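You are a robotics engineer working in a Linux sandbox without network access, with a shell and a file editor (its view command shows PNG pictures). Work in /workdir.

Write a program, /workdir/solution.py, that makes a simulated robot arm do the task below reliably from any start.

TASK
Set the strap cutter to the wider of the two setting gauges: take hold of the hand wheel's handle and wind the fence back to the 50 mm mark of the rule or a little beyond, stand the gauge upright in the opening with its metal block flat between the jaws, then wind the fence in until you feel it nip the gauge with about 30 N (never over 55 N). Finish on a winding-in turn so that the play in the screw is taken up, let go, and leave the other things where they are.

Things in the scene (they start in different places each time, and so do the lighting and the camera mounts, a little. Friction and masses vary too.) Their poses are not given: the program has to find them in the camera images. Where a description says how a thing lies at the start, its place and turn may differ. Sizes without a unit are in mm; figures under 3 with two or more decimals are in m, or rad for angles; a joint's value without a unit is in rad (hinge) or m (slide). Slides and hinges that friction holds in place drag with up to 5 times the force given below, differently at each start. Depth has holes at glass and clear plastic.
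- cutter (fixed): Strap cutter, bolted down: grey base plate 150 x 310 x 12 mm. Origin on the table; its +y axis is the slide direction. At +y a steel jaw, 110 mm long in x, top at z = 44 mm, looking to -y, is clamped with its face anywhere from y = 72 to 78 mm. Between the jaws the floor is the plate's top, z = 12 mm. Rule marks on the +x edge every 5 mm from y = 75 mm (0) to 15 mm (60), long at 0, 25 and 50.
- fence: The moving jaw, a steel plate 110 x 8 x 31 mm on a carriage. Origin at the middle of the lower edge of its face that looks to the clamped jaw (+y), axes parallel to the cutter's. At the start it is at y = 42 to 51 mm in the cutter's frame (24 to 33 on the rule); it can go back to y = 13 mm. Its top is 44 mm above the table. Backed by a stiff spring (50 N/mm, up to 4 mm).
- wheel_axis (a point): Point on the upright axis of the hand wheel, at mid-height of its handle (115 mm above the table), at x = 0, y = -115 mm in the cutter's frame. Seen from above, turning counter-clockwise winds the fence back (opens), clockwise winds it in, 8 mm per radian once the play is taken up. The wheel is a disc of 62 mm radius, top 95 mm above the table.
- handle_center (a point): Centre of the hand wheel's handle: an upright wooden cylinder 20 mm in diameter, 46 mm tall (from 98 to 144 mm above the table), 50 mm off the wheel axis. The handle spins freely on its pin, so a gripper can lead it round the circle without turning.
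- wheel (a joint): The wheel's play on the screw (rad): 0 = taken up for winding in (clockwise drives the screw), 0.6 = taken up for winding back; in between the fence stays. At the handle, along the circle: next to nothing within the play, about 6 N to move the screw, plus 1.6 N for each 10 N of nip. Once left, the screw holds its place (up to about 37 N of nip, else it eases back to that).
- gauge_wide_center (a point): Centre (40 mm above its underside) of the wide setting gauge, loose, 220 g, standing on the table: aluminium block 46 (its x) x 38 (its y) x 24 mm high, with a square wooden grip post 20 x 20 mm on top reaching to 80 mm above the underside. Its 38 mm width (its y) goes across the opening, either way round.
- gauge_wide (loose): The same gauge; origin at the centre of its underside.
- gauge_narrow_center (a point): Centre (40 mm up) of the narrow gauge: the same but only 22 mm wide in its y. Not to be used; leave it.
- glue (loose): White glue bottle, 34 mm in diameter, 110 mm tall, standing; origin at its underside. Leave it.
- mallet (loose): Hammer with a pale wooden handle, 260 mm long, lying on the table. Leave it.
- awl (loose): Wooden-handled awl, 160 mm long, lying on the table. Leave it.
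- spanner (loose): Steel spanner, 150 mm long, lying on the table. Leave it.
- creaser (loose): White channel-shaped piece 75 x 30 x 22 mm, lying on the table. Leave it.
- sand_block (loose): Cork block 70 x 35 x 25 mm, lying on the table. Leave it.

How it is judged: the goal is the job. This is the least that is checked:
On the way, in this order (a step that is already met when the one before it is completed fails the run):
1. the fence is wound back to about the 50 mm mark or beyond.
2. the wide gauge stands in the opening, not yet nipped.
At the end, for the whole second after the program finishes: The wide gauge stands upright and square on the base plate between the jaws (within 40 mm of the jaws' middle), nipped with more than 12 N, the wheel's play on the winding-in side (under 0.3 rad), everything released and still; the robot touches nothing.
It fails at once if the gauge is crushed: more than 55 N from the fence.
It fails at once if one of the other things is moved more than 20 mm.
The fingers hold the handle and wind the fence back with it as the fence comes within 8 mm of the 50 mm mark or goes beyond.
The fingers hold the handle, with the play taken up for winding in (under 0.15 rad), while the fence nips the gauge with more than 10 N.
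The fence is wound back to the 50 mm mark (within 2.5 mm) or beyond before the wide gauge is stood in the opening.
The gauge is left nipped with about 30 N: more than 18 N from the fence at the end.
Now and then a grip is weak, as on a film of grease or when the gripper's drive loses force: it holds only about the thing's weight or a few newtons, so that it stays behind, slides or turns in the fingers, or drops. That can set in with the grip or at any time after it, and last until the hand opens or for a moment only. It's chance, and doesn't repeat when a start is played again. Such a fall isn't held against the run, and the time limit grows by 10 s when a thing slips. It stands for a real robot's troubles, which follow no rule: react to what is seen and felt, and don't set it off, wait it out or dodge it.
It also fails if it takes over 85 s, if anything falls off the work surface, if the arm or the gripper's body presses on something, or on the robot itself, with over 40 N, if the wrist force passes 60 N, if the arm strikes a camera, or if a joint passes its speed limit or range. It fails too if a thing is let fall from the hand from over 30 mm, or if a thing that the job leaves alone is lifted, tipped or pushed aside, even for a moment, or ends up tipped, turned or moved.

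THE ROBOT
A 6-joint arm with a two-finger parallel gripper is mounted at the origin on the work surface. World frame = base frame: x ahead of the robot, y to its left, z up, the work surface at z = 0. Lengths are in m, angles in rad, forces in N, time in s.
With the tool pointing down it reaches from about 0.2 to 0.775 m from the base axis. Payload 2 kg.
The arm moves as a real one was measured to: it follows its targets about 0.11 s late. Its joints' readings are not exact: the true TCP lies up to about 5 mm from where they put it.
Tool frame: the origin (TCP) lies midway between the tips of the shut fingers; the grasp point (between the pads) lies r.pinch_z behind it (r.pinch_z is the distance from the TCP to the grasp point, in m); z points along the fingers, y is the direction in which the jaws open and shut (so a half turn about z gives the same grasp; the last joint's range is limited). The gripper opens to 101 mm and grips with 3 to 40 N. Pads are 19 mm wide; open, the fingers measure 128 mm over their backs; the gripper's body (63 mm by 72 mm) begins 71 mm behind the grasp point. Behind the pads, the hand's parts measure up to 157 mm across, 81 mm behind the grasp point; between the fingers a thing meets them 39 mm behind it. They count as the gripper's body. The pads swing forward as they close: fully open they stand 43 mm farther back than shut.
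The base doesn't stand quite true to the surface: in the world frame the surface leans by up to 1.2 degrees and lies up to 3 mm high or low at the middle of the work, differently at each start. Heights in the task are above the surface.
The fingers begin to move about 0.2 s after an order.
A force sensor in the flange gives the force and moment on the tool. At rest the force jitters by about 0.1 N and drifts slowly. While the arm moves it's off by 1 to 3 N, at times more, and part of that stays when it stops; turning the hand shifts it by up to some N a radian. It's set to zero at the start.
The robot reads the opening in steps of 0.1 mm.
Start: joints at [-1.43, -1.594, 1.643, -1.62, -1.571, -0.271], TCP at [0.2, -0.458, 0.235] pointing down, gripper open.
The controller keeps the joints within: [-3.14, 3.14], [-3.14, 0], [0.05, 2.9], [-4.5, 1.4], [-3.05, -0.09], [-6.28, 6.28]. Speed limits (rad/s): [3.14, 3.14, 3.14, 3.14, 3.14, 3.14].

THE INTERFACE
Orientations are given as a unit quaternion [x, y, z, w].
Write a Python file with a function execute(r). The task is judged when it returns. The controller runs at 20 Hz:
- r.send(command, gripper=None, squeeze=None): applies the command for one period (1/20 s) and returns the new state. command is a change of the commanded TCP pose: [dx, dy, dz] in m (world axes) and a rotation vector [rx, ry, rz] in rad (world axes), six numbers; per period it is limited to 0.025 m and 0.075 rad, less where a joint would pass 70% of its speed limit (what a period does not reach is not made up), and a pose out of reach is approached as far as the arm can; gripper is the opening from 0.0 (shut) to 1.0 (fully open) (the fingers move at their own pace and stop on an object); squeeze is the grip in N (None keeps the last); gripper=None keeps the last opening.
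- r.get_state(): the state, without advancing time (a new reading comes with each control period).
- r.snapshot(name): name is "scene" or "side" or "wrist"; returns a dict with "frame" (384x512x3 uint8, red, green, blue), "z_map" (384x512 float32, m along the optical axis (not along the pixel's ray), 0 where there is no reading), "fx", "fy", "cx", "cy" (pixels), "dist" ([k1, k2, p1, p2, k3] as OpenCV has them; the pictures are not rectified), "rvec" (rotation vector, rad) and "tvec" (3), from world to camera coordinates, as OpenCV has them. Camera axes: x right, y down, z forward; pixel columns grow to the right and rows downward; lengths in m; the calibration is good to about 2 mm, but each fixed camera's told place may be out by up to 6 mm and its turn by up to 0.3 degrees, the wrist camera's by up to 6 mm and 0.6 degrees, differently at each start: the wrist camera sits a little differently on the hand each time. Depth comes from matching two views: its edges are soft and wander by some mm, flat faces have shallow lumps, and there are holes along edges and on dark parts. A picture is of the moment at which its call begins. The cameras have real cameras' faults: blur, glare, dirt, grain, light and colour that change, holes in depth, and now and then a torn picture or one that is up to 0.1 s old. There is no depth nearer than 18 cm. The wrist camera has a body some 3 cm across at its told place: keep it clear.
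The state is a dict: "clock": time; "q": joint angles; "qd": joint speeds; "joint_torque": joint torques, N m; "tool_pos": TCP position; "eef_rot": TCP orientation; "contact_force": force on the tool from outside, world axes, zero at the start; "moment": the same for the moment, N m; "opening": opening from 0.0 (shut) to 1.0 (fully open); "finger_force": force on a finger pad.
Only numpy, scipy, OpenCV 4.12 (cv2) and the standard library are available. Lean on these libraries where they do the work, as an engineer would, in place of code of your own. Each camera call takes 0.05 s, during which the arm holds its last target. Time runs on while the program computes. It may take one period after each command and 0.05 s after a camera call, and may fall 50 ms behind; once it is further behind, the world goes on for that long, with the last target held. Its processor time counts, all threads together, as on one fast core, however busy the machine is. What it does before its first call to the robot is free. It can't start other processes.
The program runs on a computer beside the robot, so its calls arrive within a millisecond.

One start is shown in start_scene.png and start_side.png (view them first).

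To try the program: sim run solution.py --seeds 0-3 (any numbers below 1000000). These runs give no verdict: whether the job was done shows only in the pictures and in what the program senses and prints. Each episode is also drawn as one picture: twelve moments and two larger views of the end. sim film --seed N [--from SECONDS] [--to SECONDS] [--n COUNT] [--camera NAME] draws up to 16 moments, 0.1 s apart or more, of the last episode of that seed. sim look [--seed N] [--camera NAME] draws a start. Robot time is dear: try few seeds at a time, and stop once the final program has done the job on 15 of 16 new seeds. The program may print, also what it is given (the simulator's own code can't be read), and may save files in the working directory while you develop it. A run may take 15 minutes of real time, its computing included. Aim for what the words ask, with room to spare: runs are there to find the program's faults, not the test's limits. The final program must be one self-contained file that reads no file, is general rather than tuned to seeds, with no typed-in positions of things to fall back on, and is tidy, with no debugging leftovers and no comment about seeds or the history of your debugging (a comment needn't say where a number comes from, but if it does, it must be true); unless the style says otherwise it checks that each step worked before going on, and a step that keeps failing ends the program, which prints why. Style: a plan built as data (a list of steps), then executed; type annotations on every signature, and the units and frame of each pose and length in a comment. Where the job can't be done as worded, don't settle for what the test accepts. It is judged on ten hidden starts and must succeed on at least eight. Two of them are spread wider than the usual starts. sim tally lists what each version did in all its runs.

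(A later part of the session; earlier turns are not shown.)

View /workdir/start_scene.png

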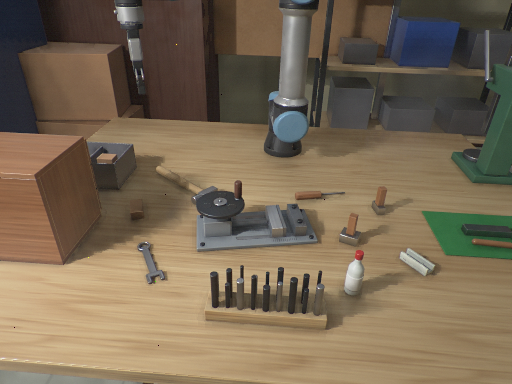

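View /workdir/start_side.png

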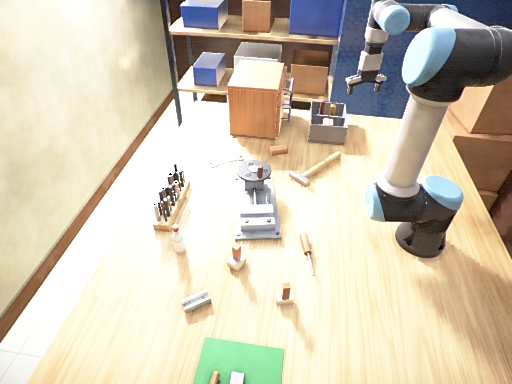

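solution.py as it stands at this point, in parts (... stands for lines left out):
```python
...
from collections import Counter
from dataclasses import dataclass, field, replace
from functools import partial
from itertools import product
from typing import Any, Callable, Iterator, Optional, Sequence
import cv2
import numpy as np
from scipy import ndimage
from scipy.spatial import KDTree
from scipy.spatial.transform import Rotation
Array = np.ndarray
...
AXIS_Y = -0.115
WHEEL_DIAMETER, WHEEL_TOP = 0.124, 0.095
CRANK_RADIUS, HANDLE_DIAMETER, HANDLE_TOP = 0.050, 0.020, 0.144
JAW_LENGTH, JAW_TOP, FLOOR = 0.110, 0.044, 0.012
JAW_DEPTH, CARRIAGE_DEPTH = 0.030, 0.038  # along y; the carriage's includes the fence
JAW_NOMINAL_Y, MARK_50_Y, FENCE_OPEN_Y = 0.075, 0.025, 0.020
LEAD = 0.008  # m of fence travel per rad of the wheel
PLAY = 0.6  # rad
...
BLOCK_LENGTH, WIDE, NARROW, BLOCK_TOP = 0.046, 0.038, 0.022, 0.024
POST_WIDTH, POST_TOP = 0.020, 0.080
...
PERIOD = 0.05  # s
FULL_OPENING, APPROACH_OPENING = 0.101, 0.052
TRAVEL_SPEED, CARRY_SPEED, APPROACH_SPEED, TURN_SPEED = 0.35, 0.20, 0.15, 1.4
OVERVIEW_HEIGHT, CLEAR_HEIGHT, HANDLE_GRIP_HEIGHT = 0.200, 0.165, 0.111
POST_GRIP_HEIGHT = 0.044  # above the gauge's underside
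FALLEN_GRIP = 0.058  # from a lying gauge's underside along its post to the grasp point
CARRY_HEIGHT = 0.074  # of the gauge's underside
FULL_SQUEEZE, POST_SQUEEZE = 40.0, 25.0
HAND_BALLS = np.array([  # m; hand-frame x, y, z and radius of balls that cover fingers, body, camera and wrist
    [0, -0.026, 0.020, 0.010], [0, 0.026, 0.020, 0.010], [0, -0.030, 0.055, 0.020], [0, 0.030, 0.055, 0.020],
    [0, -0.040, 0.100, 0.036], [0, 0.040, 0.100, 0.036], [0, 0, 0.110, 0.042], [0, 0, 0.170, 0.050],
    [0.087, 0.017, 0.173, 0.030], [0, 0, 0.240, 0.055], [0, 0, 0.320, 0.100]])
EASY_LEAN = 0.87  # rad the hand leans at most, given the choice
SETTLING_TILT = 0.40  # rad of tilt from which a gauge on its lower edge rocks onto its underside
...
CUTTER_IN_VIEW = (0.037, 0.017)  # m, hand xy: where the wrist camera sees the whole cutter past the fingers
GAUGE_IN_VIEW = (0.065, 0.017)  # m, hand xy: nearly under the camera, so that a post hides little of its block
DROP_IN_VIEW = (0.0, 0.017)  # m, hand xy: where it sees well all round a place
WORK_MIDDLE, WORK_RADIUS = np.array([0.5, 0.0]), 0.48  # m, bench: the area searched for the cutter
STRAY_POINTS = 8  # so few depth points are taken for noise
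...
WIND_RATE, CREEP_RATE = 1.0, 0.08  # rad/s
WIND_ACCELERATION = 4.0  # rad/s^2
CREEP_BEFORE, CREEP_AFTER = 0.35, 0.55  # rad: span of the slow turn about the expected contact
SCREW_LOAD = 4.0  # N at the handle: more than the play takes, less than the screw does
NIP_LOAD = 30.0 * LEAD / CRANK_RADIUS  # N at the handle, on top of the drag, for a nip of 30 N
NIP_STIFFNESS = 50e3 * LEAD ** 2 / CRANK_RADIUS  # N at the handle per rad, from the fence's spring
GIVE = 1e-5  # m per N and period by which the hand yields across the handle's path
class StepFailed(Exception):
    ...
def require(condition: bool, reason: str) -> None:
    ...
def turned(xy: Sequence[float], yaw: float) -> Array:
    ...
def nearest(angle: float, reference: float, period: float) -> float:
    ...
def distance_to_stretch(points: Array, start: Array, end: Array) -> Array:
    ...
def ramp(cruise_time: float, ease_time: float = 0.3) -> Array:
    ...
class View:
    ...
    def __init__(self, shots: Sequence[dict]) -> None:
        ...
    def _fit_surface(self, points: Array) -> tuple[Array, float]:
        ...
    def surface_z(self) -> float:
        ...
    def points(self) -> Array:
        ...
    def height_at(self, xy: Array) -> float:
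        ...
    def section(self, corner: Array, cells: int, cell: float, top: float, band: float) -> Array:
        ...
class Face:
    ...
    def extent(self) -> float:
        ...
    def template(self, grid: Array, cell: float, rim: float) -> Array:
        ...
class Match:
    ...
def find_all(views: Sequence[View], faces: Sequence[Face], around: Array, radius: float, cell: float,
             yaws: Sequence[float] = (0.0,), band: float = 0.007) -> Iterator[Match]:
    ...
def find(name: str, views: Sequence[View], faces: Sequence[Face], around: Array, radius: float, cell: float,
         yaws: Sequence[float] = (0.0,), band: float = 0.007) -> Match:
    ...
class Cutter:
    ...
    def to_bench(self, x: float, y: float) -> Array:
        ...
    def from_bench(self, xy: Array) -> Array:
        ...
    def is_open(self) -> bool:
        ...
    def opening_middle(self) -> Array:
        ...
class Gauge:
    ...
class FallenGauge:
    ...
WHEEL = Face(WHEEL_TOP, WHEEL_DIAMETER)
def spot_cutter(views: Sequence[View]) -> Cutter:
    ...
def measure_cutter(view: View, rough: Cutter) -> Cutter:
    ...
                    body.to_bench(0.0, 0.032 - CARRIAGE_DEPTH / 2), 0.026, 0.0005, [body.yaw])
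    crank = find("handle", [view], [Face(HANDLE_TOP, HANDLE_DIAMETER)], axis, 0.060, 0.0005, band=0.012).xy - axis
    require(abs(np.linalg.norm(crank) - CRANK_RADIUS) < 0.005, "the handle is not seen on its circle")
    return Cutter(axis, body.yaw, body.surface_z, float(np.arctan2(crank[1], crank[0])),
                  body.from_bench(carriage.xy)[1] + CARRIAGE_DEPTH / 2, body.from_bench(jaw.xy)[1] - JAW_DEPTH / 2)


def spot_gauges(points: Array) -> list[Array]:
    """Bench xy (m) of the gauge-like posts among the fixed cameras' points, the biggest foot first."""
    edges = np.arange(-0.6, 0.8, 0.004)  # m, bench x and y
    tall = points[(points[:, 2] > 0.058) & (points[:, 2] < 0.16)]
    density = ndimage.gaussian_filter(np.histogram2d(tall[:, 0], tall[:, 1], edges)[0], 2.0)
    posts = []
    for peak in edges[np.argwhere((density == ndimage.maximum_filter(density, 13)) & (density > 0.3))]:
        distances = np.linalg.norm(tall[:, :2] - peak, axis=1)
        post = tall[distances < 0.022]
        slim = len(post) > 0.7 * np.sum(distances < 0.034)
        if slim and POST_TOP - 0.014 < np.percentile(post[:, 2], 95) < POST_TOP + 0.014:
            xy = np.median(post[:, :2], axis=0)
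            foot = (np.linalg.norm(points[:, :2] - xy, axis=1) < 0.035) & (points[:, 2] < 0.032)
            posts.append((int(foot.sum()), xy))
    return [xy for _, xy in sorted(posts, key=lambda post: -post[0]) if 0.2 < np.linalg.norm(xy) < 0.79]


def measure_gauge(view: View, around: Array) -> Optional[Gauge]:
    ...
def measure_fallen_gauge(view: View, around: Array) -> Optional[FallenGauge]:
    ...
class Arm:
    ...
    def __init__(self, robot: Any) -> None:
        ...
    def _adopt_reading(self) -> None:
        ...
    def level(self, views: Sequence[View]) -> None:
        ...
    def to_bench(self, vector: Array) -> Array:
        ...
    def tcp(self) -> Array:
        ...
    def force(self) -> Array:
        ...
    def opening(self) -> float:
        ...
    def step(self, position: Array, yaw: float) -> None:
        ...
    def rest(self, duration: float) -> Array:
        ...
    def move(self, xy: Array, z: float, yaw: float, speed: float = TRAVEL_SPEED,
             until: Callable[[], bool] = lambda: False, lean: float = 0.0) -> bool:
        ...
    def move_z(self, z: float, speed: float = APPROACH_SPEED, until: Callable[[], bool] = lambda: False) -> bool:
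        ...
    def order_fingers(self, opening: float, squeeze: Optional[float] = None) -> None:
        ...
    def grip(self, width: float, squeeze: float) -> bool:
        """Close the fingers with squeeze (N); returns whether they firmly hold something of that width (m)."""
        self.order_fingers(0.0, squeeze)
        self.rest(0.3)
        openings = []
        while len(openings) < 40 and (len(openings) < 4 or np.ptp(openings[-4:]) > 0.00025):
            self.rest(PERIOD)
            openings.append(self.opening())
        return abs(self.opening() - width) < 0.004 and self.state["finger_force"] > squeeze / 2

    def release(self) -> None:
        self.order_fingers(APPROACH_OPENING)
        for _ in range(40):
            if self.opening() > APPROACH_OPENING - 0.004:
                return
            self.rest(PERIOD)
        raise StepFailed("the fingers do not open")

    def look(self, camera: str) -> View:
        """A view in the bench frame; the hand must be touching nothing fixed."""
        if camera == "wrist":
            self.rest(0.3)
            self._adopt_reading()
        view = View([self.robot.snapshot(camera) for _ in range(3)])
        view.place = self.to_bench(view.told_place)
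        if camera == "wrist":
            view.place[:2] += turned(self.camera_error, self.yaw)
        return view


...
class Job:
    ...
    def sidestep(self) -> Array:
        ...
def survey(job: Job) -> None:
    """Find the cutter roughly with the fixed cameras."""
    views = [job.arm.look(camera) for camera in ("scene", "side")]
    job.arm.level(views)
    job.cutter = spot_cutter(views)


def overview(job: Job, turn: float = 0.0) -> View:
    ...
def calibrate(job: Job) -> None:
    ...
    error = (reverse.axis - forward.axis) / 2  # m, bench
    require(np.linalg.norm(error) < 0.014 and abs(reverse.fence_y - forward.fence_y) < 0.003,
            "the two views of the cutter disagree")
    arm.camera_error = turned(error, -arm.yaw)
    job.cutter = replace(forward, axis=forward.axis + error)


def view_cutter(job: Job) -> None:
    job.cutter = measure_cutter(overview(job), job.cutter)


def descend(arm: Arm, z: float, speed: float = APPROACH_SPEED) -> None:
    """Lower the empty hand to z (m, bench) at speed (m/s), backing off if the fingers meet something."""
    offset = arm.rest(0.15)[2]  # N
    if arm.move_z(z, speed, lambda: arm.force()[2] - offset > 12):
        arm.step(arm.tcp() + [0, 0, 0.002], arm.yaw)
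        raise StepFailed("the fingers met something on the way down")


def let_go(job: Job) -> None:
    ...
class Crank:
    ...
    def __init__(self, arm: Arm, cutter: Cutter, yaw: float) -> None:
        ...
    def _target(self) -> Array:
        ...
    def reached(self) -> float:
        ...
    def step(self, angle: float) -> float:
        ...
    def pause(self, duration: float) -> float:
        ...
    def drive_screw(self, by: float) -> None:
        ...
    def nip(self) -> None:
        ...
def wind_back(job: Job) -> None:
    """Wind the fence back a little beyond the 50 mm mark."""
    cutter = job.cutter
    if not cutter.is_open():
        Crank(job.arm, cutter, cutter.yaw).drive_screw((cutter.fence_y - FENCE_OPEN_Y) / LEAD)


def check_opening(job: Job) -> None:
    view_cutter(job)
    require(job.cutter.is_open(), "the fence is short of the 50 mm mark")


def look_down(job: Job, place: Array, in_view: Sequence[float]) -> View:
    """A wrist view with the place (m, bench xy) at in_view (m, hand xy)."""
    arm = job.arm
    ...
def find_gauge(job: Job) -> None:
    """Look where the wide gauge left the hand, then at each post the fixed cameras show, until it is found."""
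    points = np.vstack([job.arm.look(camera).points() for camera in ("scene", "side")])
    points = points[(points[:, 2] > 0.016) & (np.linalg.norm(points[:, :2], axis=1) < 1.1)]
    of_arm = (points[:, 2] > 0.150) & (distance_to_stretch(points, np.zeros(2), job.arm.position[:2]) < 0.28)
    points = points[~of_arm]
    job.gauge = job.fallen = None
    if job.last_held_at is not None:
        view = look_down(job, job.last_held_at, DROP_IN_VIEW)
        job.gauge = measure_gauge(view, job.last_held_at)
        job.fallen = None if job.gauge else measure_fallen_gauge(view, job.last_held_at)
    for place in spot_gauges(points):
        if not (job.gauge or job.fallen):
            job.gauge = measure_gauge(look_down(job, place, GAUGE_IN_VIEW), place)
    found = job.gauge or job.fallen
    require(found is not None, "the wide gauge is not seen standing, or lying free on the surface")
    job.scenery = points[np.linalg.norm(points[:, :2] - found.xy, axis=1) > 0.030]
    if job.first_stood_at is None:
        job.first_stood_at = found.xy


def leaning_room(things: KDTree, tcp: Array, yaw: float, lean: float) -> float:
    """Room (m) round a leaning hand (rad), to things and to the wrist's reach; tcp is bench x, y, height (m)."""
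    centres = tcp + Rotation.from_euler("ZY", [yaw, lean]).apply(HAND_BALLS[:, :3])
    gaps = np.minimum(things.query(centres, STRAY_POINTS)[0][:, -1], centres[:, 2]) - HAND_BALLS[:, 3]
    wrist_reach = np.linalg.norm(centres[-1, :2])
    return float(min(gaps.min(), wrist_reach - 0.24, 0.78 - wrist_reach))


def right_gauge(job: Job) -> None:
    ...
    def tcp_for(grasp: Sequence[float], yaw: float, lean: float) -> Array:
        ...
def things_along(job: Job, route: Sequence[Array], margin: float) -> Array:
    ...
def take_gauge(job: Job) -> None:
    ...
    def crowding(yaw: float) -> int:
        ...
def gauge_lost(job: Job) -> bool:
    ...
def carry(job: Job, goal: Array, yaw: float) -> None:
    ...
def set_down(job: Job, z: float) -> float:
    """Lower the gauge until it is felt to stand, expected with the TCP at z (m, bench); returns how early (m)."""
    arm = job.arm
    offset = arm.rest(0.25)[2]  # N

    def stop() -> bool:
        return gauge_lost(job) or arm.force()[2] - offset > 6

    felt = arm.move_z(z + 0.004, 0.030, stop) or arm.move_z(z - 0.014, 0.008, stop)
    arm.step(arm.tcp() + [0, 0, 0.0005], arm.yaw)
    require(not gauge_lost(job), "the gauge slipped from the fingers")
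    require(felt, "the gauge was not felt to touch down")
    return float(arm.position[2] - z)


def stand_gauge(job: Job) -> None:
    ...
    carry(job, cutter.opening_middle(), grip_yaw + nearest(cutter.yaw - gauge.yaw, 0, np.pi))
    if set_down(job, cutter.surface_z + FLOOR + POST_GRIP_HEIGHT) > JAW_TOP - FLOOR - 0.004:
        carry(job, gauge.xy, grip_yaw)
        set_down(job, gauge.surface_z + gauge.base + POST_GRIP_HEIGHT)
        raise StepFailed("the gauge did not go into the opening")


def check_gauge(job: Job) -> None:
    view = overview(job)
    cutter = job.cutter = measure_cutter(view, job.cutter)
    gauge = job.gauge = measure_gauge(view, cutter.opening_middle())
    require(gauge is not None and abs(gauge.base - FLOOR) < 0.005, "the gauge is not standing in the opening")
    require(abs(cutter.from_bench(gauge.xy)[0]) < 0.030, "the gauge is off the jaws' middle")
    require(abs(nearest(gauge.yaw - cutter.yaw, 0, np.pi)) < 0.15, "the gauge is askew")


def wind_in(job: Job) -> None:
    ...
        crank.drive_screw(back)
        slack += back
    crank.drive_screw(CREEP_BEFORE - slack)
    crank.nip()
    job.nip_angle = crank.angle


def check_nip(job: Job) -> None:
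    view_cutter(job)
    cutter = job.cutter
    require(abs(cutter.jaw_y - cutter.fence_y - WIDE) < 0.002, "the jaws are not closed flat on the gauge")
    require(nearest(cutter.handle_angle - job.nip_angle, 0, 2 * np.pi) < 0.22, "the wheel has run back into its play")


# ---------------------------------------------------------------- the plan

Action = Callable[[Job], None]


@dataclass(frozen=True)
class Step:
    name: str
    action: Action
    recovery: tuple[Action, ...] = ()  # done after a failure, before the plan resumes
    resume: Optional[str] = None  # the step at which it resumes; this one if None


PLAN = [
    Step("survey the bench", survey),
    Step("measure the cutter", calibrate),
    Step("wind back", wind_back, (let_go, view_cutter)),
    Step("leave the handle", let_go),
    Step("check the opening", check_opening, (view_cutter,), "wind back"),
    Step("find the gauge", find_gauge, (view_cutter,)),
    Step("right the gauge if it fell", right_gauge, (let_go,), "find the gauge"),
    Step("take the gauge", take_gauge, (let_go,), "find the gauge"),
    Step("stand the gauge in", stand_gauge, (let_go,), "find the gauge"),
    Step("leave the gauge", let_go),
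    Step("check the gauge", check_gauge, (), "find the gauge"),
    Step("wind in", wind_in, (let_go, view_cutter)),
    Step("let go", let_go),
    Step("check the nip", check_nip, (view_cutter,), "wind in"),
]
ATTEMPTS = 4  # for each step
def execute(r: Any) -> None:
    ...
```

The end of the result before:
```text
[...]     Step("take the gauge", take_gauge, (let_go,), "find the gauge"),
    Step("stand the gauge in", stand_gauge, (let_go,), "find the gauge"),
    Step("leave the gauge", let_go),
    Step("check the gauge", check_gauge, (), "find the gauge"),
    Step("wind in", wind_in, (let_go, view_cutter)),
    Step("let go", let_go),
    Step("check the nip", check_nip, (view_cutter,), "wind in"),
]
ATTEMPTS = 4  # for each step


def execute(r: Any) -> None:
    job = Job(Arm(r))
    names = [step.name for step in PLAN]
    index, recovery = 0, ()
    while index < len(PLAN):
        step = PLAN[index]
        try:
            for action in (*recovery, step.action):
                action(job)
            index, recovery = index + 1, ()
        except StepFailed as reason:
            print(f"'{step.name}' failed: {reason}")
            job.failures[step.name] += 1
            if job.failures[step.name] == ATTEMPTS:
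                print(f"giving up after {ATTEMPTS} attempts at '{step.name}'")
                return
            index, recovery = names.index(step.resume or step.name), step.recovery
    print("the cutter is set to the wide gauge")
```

```bash
cd /workdir; python3 - <<'E'
s=open('solution.py').read()
def sub(a,b):
    global s
    assert s.count(a)==1,(a,s.count(a)); s=s.replace(a,b)
def between(a,b,new):
    global s
    i=s.index(a);j=s.index(b,i);s=s[:i]+new+s[j:]
between('''    points = np.vstack([job.arm.look(camera)''','    job.gauge = job.fallen = None','''    posts = spot_gauges(raised_points([job.arm.look(camera) for camera in FIXED_CAMERAS]))  # m, bench xy
''')
sub("for place in spot_gauges(points):","for place in posts:")
between("    job.scenery = points[np","def leaning_room",'''    if job.first_stood_at is None:
        job.first_stood_at = found.xy
        job.scenery = job.scenery[np.linalg.norm(job.scenery[:, :2] - found.xy, axis=1) > 0.030]


''')
sub('''    """Find the cutter roughly with the fixed cameras."""
    views = [job.arm.look(camera) for camera in ("scene", "side")]''','''    """Find the cutter roughly, and map the obstacles while the arm is out of the way."""
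    views = [job.arm.look(camera) for camera in FIXED_CAMERAS]''')
sub("    job.cutter = spot_cutter(views)\n","    job.cutter = spot_cutter(views)\n    job.scenery = raised_points(views)\n")
sub("def spot_gauges",'''def raised_points(views: Sequence[View]) -> Array:
    """What the views show above the surface round the robot (m; bench x, y and height)."""
    points = np.vstack([view.points() for view in views])
    return points[(points[:, 2] > 0.016) & (np.linalg.norm(points[:, :2], axis=1) < 1.1)]


def spot_gauges''')
sub("# Seeing.\n",'# Seeing.\nFIXED_CAMERAS = ("scene", "side")\n')
sub("    def move(",'''    def settle(self) -> Array:
        """Come to rest in free air, so that the next step makes up any motion lost to the speed limits.

        Returns the force read there (N, bench).
        """
        force = self.rest(0.3)
        self._adopt_reading()
        return force

    def move(''')
sub('''            self.rest(0.3)
            self._adopt_reading()
''','''            self.settle()
''')
sub("arm.rest(0.15)[2]","arm.settle()[2]");sub("arm.rest(0.25)[2]","arm.settle()[2]")
sub('stand_gauge, (let_go,), "find the gauge")','stand_gauge, (let_go,), "check the gauge")')
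sub("- WIDE) < 0.002,","- WIDE) < 0.0025,")
sub("def view_cutter(job: Job) -> None:\n",'def view_cutter(job: Job) -> None:\n    """Measure the cutter afresh."""\n')
sub("def check_opening(job: Job) -> None:\n",'def check_opening(job: Job) -> None:\n    """See that the fence is back beyond the mark."""\n')
sub("def check_gauge(job: Job) -> None:\n",'def check_gauge(job: Job) -> None:\n    """See that the wide gauge stands square on the floor of the opening."""\n')
sub("def check_nip(job: Job) -> None:\n",'def check_nip(job: Job) -> None:\n    """See that the jaws stand at the gauge\'s width and that the handle stayed where it was left."""\n')
sub("    def release(self) -> None:\n",'    def release(self) -> None:\n        """Open the fingers part way and wait for them."""\n')
open('solution.py','w').write(s)
E
sim run solution.py --seeds 100-107
```

```text
seed 100: ran (45.31 s, 0.51 s of it while the program computed)
  peaks (forces smoothed over 0.04 s; joint_speed as a share of its limit): {'wrist_N': 10.91, 'joint_speed': 0.64}
  printed:
    nip felt: 30 N
    the cutter is set to the wide gauge
seed 101: ran (47.53 s, 0.48 s of it while the program computed)
  peaks (forces smoothed over 0.04 s; joint_speed as a share of its limit): {'wrist_N': 11.03, 'joint_speed': 0.58}
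  printed:
    nip felt: 29 N
    the cutter is set to the wide gauge
seed 102: ran (48.08 s, 0.57 s of it while the program computed)
  peaks (forces smoothed over 0.04 s; joint_speed as a share of its limit): {'wrist_N': 10.63, 'joint_speed': 0.62}
  printed:
    nip felt: 30 N
    the cutter is set to the wide gauge
seed 103: ran (44.93 s, 0.47 s of it while the program computed)
  peaks (forces smoothed over 0.04 s; joint_speed as a share of its limit): {'wrist_N': 10.8, 'joint_speed': 0.62}
  printed:
    nip felt: 30 N
    the cutter is set to the wide gauge
seed 104: ran (45.31 s, 0.46 s of it while the program computed)
  peaks (forces smoothed over 0.04 s; joint_speed as a share of its limit): {'wrist_N': 9.97, 'joint_speed': 0.59}
  printed:
    nip felt: 30 N
    the cutter is set to the wide gauge
seed 105: ran (47.83 s, 0.53 s of it while the program computed)
  peaks (forces smoothed over 0.04 s; joint_speed as a share of its limit): {'wrist_N': 11.46, 'joint_speed': 0.59}
  printed:
    nip felt: 31 N
    the cutter is set to the wide gauge
seed 106: ran (47.11 s, 0.56 s of it while the program computed)
  peaks (forces smoothed over 0.04 s; joint_speed as a share of its limit): {'wrist_N': 10.92, 'joint_speed': 0.66}
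  printed:
    nip felt: 31 N
    the cutter is set to the wide gauge
seed 107: ran (45.27 s, 0.42 s of it while the program computed)
  peaks (forces smoothed over 0.04 s; joint_speed as a share of its limit): {'wrist_N': 10.09, 'joint_speed': 0.61}
  printed:
    nip felt: 30 N
    the cutter is set to the wide gauge
seed 100 drawn, picture: /workdir/pics/film_32_100.png
seed 101 drawn, picture: /workdir/pics/film_32_101.png
seed 102 drawn, picture: /workdir/pics/film_32_102.png
seed 103 drawn, picture: /workdir/pics/film_32_103.png
seed 104 drawn, picture: /workdir/pics/film_32_104.png
seed 105 drawn, picture: /workdir/pics/film_32_105.png
seed 106 drawn, picture: /workdir/pics/film_32_106.png
seed 107 drawn, picture: /workdir/pics/film_32_107.png
8 run
```

```bash
cd /workdir; sim run solution.py --seeds 108-115 | grep -v drawn; python3 -c "
import cv2,numpy as np,glob
I=[cv2.imread(glob.glob(f'pics/film_*_{s}.png')[0]) for s in range(100,116)]
W=[cv2.resize(i[675:,:600],(480,360))[:270] for i in I]
cv2.imwrite('m.png',np.vstack([np.hstack(W[k:k+4]) for k in range(0,16,4)]))
P=[cv2.resize(np.vstack([i[80:190,40:280],i[530:640,940:1180]]),None,fx=2,fy=2) for i in I]
cv2.imwrite('m2.png',np.vstack([np.hstack(P[k:k+4]) for k in range(0,16,4)]))"
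```

View /workdir/m.png

View /workdir/m2.png

```text
seed 108: ran (44.88 s, 0.38 s of it while the program computed)
  peaks (forces smoothed over 0.04 s; joint_speed as a share of its limit): {'wrist_N': 10.35, 'joint_speed': 0.64}
  printed:
    nip felt: 30 N
    the cutter is set to the wide gauge
seed 109: ran (44.46 s, 0.46 s of it while the program computed)
  peaks (forces smoothed over 0.04 s; joint_speed as a share of its limit): {'wrist_N': 11.28, 'joint_speed': 0.64}
  printed:
    nip felt: 30 N
    the cutter is set to the wide gauge
seed 110: ran (46.87 s, 0.47 s of it while the program computed)
  peaks (forces smoothed over 0.04 s; joint_speed as a share of its limit): {'wrist_N': 10.09, 'joint_speed': 0.57}
  printed:
    nip felt: 31 N
    the cutter is set to the wide gauge
seed 111: ran (46.68 s, 0.58 s of it while the program computed)
  peaks (forces smoothed over 0.04 s; joint_speed as a share of its limit): {'wrist_N': 11.0, 'joint_speed': 0.63}
  printed:
    nip felt: 32 N
    the cutter is set to the wide gauge
seed 112: ran (47.53 s, 0.58 s of it while the program computed)
  peaks (forces smoothed over 0.04 s; joint_speed as a share of its limit): {'wrist_N': 12.14, 'joint_speed': 0.68}
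  printed:
    nip felt: 30 N
    the cutter is set to the wide gauge
seed 113: ran (47.62 s, 0.57 s of it while the program computed)
  peaks (forces smoothed over 0.04 s; joint_speed as a share of its limit): {'wrist_N': 10.92, 'joint_speed': 0.64}
  printed:
    nip felt: 33 N
    the cutter is set to the wide gauge
seed 114: ran (46.1 s, 0.5 s of it while the program computed)
  peaks (forces smoothed over 0.04 s; joint_speed as a share of its limit): {'wrist_N': 11.74, 'joint_speed': 0.63}
  printed:
    nip felt: 31 N
    the cutter is set to the wide gauge
seed 115: ran (46.18 s, 0.53 s of it while the program computed)
  peaks (forces smoothed over 0.04 s; joint_speed as a share of its limit): {'wrist_N': 10.8, 'joint_speed': 0.68}
  printed:
    nip felt: 31 N
    the cutter is set to the wide gauge
8 run
```

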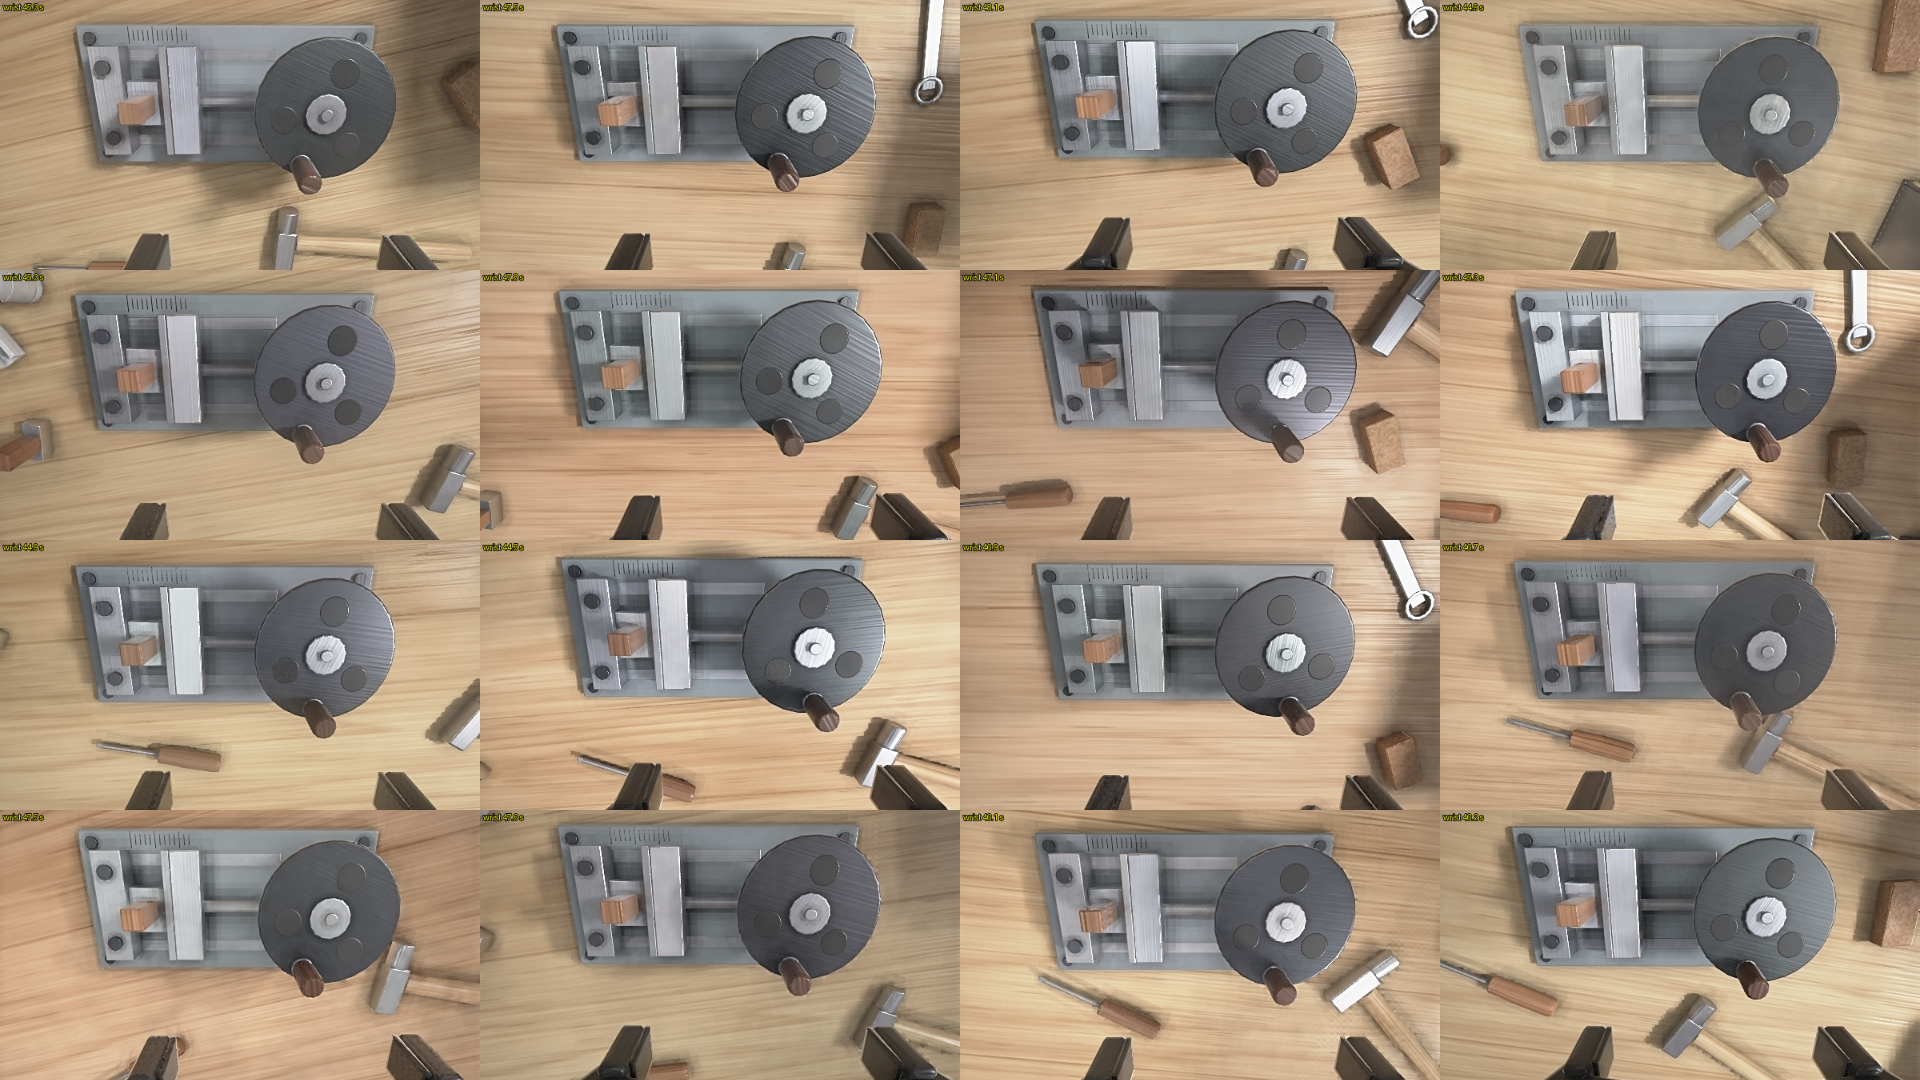

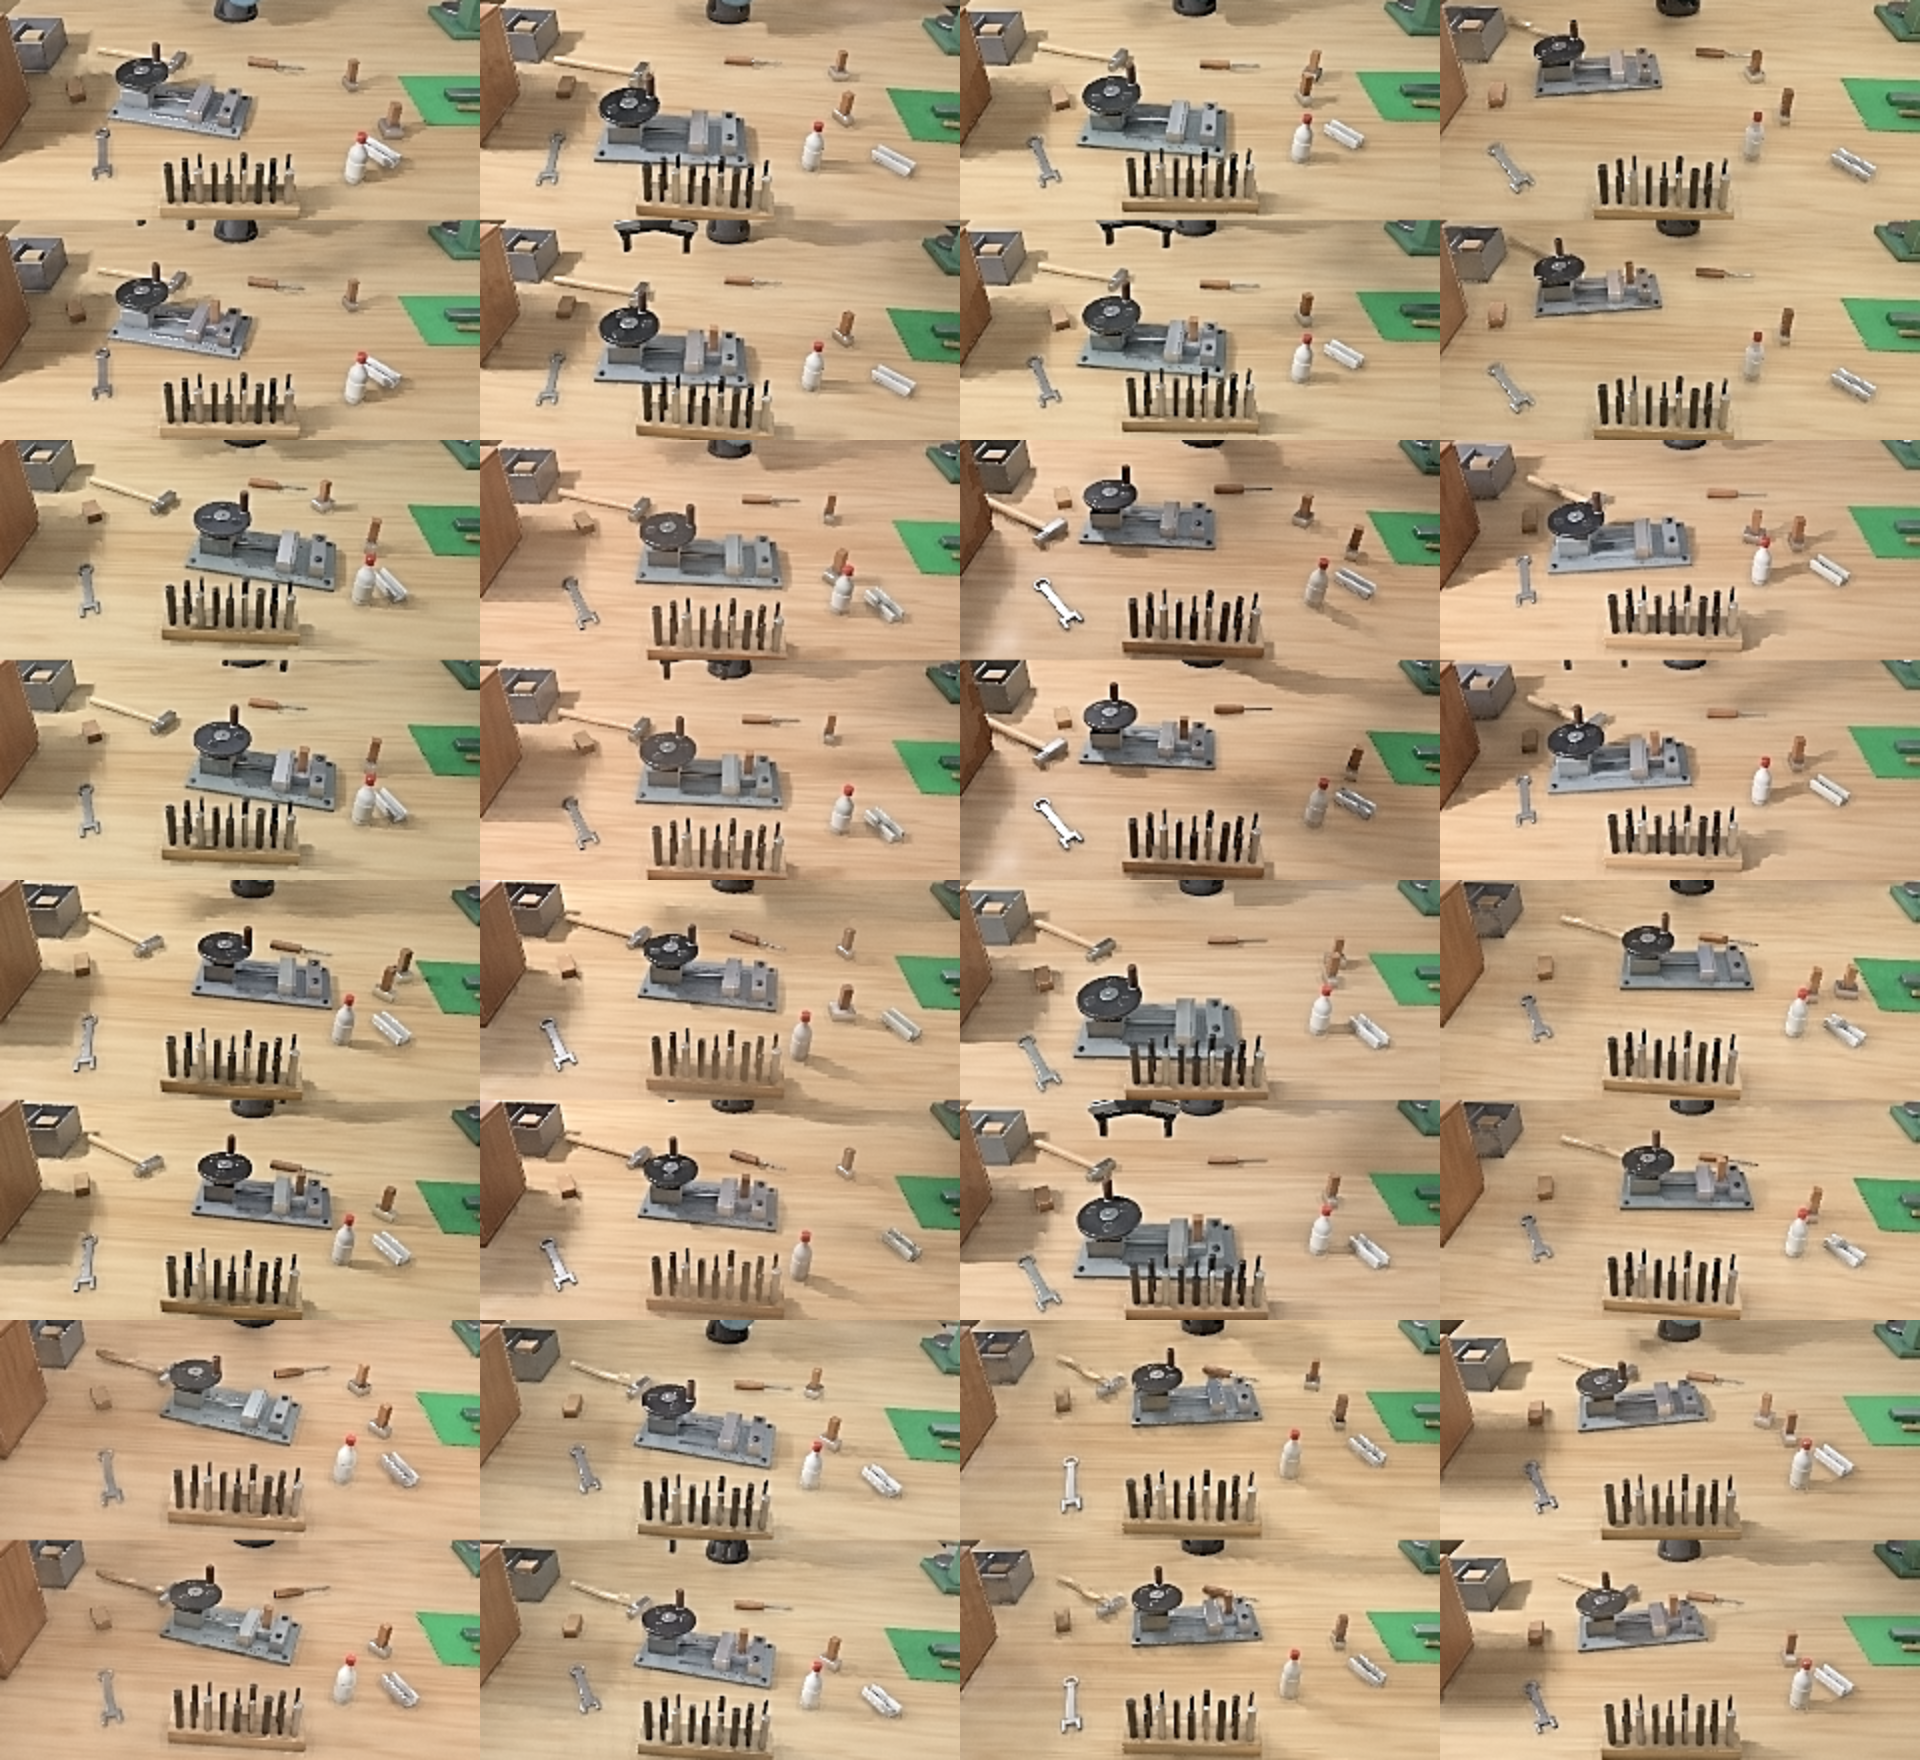

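```bash
cd /workdir; cat > t2.py <<'E'
import ast,pickle
from solution import *
T=ast.parse(open('solution.py').read())
print('unannotated:',[f.name for f in ast.walk(T) if isinstance(f,ast.FunctionDef) and (f.returns is None or any(a.annotation is None and a.arg!='self' for a in f.args.args))])
class Rb:
    pinch_z=.015
    def __init__(s,L):s.S=L['shots'];s.st=s.S[0][2];s.q=[]
    def get_state(s):return s.st
    def send(s,c,**k):return s.st
    def load(s,n):s.q=[x for x in s.S if x[0]==n for _ in range(3)]
    def snapshot(s,n):x=s.q.pop(0);assert x[1]==n;return x[3]
for n in (12,13,14,15):
    r=Rb(pickle.load(open(f'data/s{n}.pkl','rb')));j=Job(Arm(r))
    for f in(survey,calibrate,find_gauge):r.load(f.__name__);f(j)
    find_gauge(j)
    if j.gauge:print(n,'upright; obstacle points on route',len(things_along(j,[j.gauge.xy,j.cutter.opening_middle()],.045)))
    else:
        try:right_gauge(j)
        except StepFailed as e:print(n,'fallen; planned lean %.2f; mock stops at:'%j.arm.lean,e)
E
python3 t2.py; grep -nE "seed|pickle|\bopen\(|print" solution.py; sim tally
```

```text
unannotated: []
12 upright; obstacle points on route 0
13 upright; obstacle points on route 0
633:                    print(f"nip felt: {(loads[-1] - drag) * CRANK_RADIUS / LEAD:.0f} N")
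880:            print(f"'{step.name}' failed: {reason}")
883:                print(f"giving up after {ATTEMPTS} attempts at '{step.name}'")
886:    print("the cutter is set to the wide gauge")
version 1, p0.py: 1 runs, on seeds 1; peak wrist force 0 N, highest fall 0 mm, largest shift of a thing to be left alone 0 mm
version 2, p1.py: 5 runs, on seeds 1-5; peak wrist force 1 N, highest fall 0 mm, largest shift of a thing to be left alone 0 mm
version 3, dbg.py: 2 runs, on seeds 1-2; peak wrist force 11 N, highest fall 0 mm, largest shift of a thing to be left alone 0 mm
version 4, dbg.py: 6 runs, on seeds 3-8; peak wrist force 11 N, highest fall 0 mm, largest shift of a thing to be left alone 0 mm
version 5, dbg.py: 2 runs, on seeds 9-10; peak wrist force 10 N, highest fall 45 mm, largest shift of a thing to be left alone 0 mm
version 6, dbg.py: 1 runs, on seeds 11; peak wrist force 11 N, highest fall 0 mm, largest shift of a thing to be left alone 0 mm
version 7, dbg.py: 3 runs, on seeds 12-14; peak wrist force 11 N, highest fall 54 mm, largest shift of a thing to be left alone 0 mm
version 8, dbg.py: 2 runs, on seeds 12-13; peak wrist force 11 N, highest fall 58 mm, largest shift of a thing to be left alone 0 mm
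version 9, dbg.py: 1 runs, on seeds 15; peak wrist force 11 N, highest fall 52 mm, largest shift of a thing to be left alone 0 mm
version 10, dbg.py: 1 runs, on seeds 15; peak wrist force 10 N, highest fall 46 mm, largest shift of a thing to be left alone 0 mm
version 11, solution.py as it stands: 16 runs, on seeds 100-115; peak wrist force 12 N, highest fall 0 mm, largest shift of a thing to be left alone 0 mm
Traceback (most recent call last):
  File "/workdir/t2.py", line 15, in <module>
    find_gauge(j)
    ~~~~~~~~~~^^^
  File "/workdir/solution.py", line 669, in find_gauge
    job.gauge = measure_gauge(look_down(job, place, GAUGE_IN_VIEW), place)
                              ~~~~~~~~~^^^^^^^^^^^^^^^^^^^^^^^^^^^
  File "/workdir/solution.py", line 656, in look_down
    return arm.look("wrist")
           ~~~~~~~~^^^^^^^^^
  File "/workdir/solution.py", line 488, in look
    view = View([self.robot.snapshot(camera) for _ in range(3)])
                 ~~~~~~~~~~~~~~~~~~~^^^^^^^^
  File "/workdir/t2.py", line 11, in snapshot
    def snapshot(s,n):x=s.q.pop(0);assert x[1]==n;return x[3]
                        ~~~~~~~^^^
IndexError: pop from empty list
```

```bash
cd /workdir; sed -i "s|^    find_gauge(j)|    j.last_held_at=[t for k,t in pickle.load(open(f'data/s{n}.pkl','rb'))['log'] if k=='stand_gauge' and t['opening']<.15][0]['tool_pos'][:2];find_gauge(j)|" t2.py; python3 t2.py
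```

```text
unannotated: []
12 upright; obstacle points on route 0
13 upright; obstacle points on route 0
14 fallen; planned lean -0.87; mock stops at: the fingers have no firm hold of the fallen gauge
15 fallen; planned lean -0.70; mock stops at: the fingers have no firm hold of the fallen gauge
```

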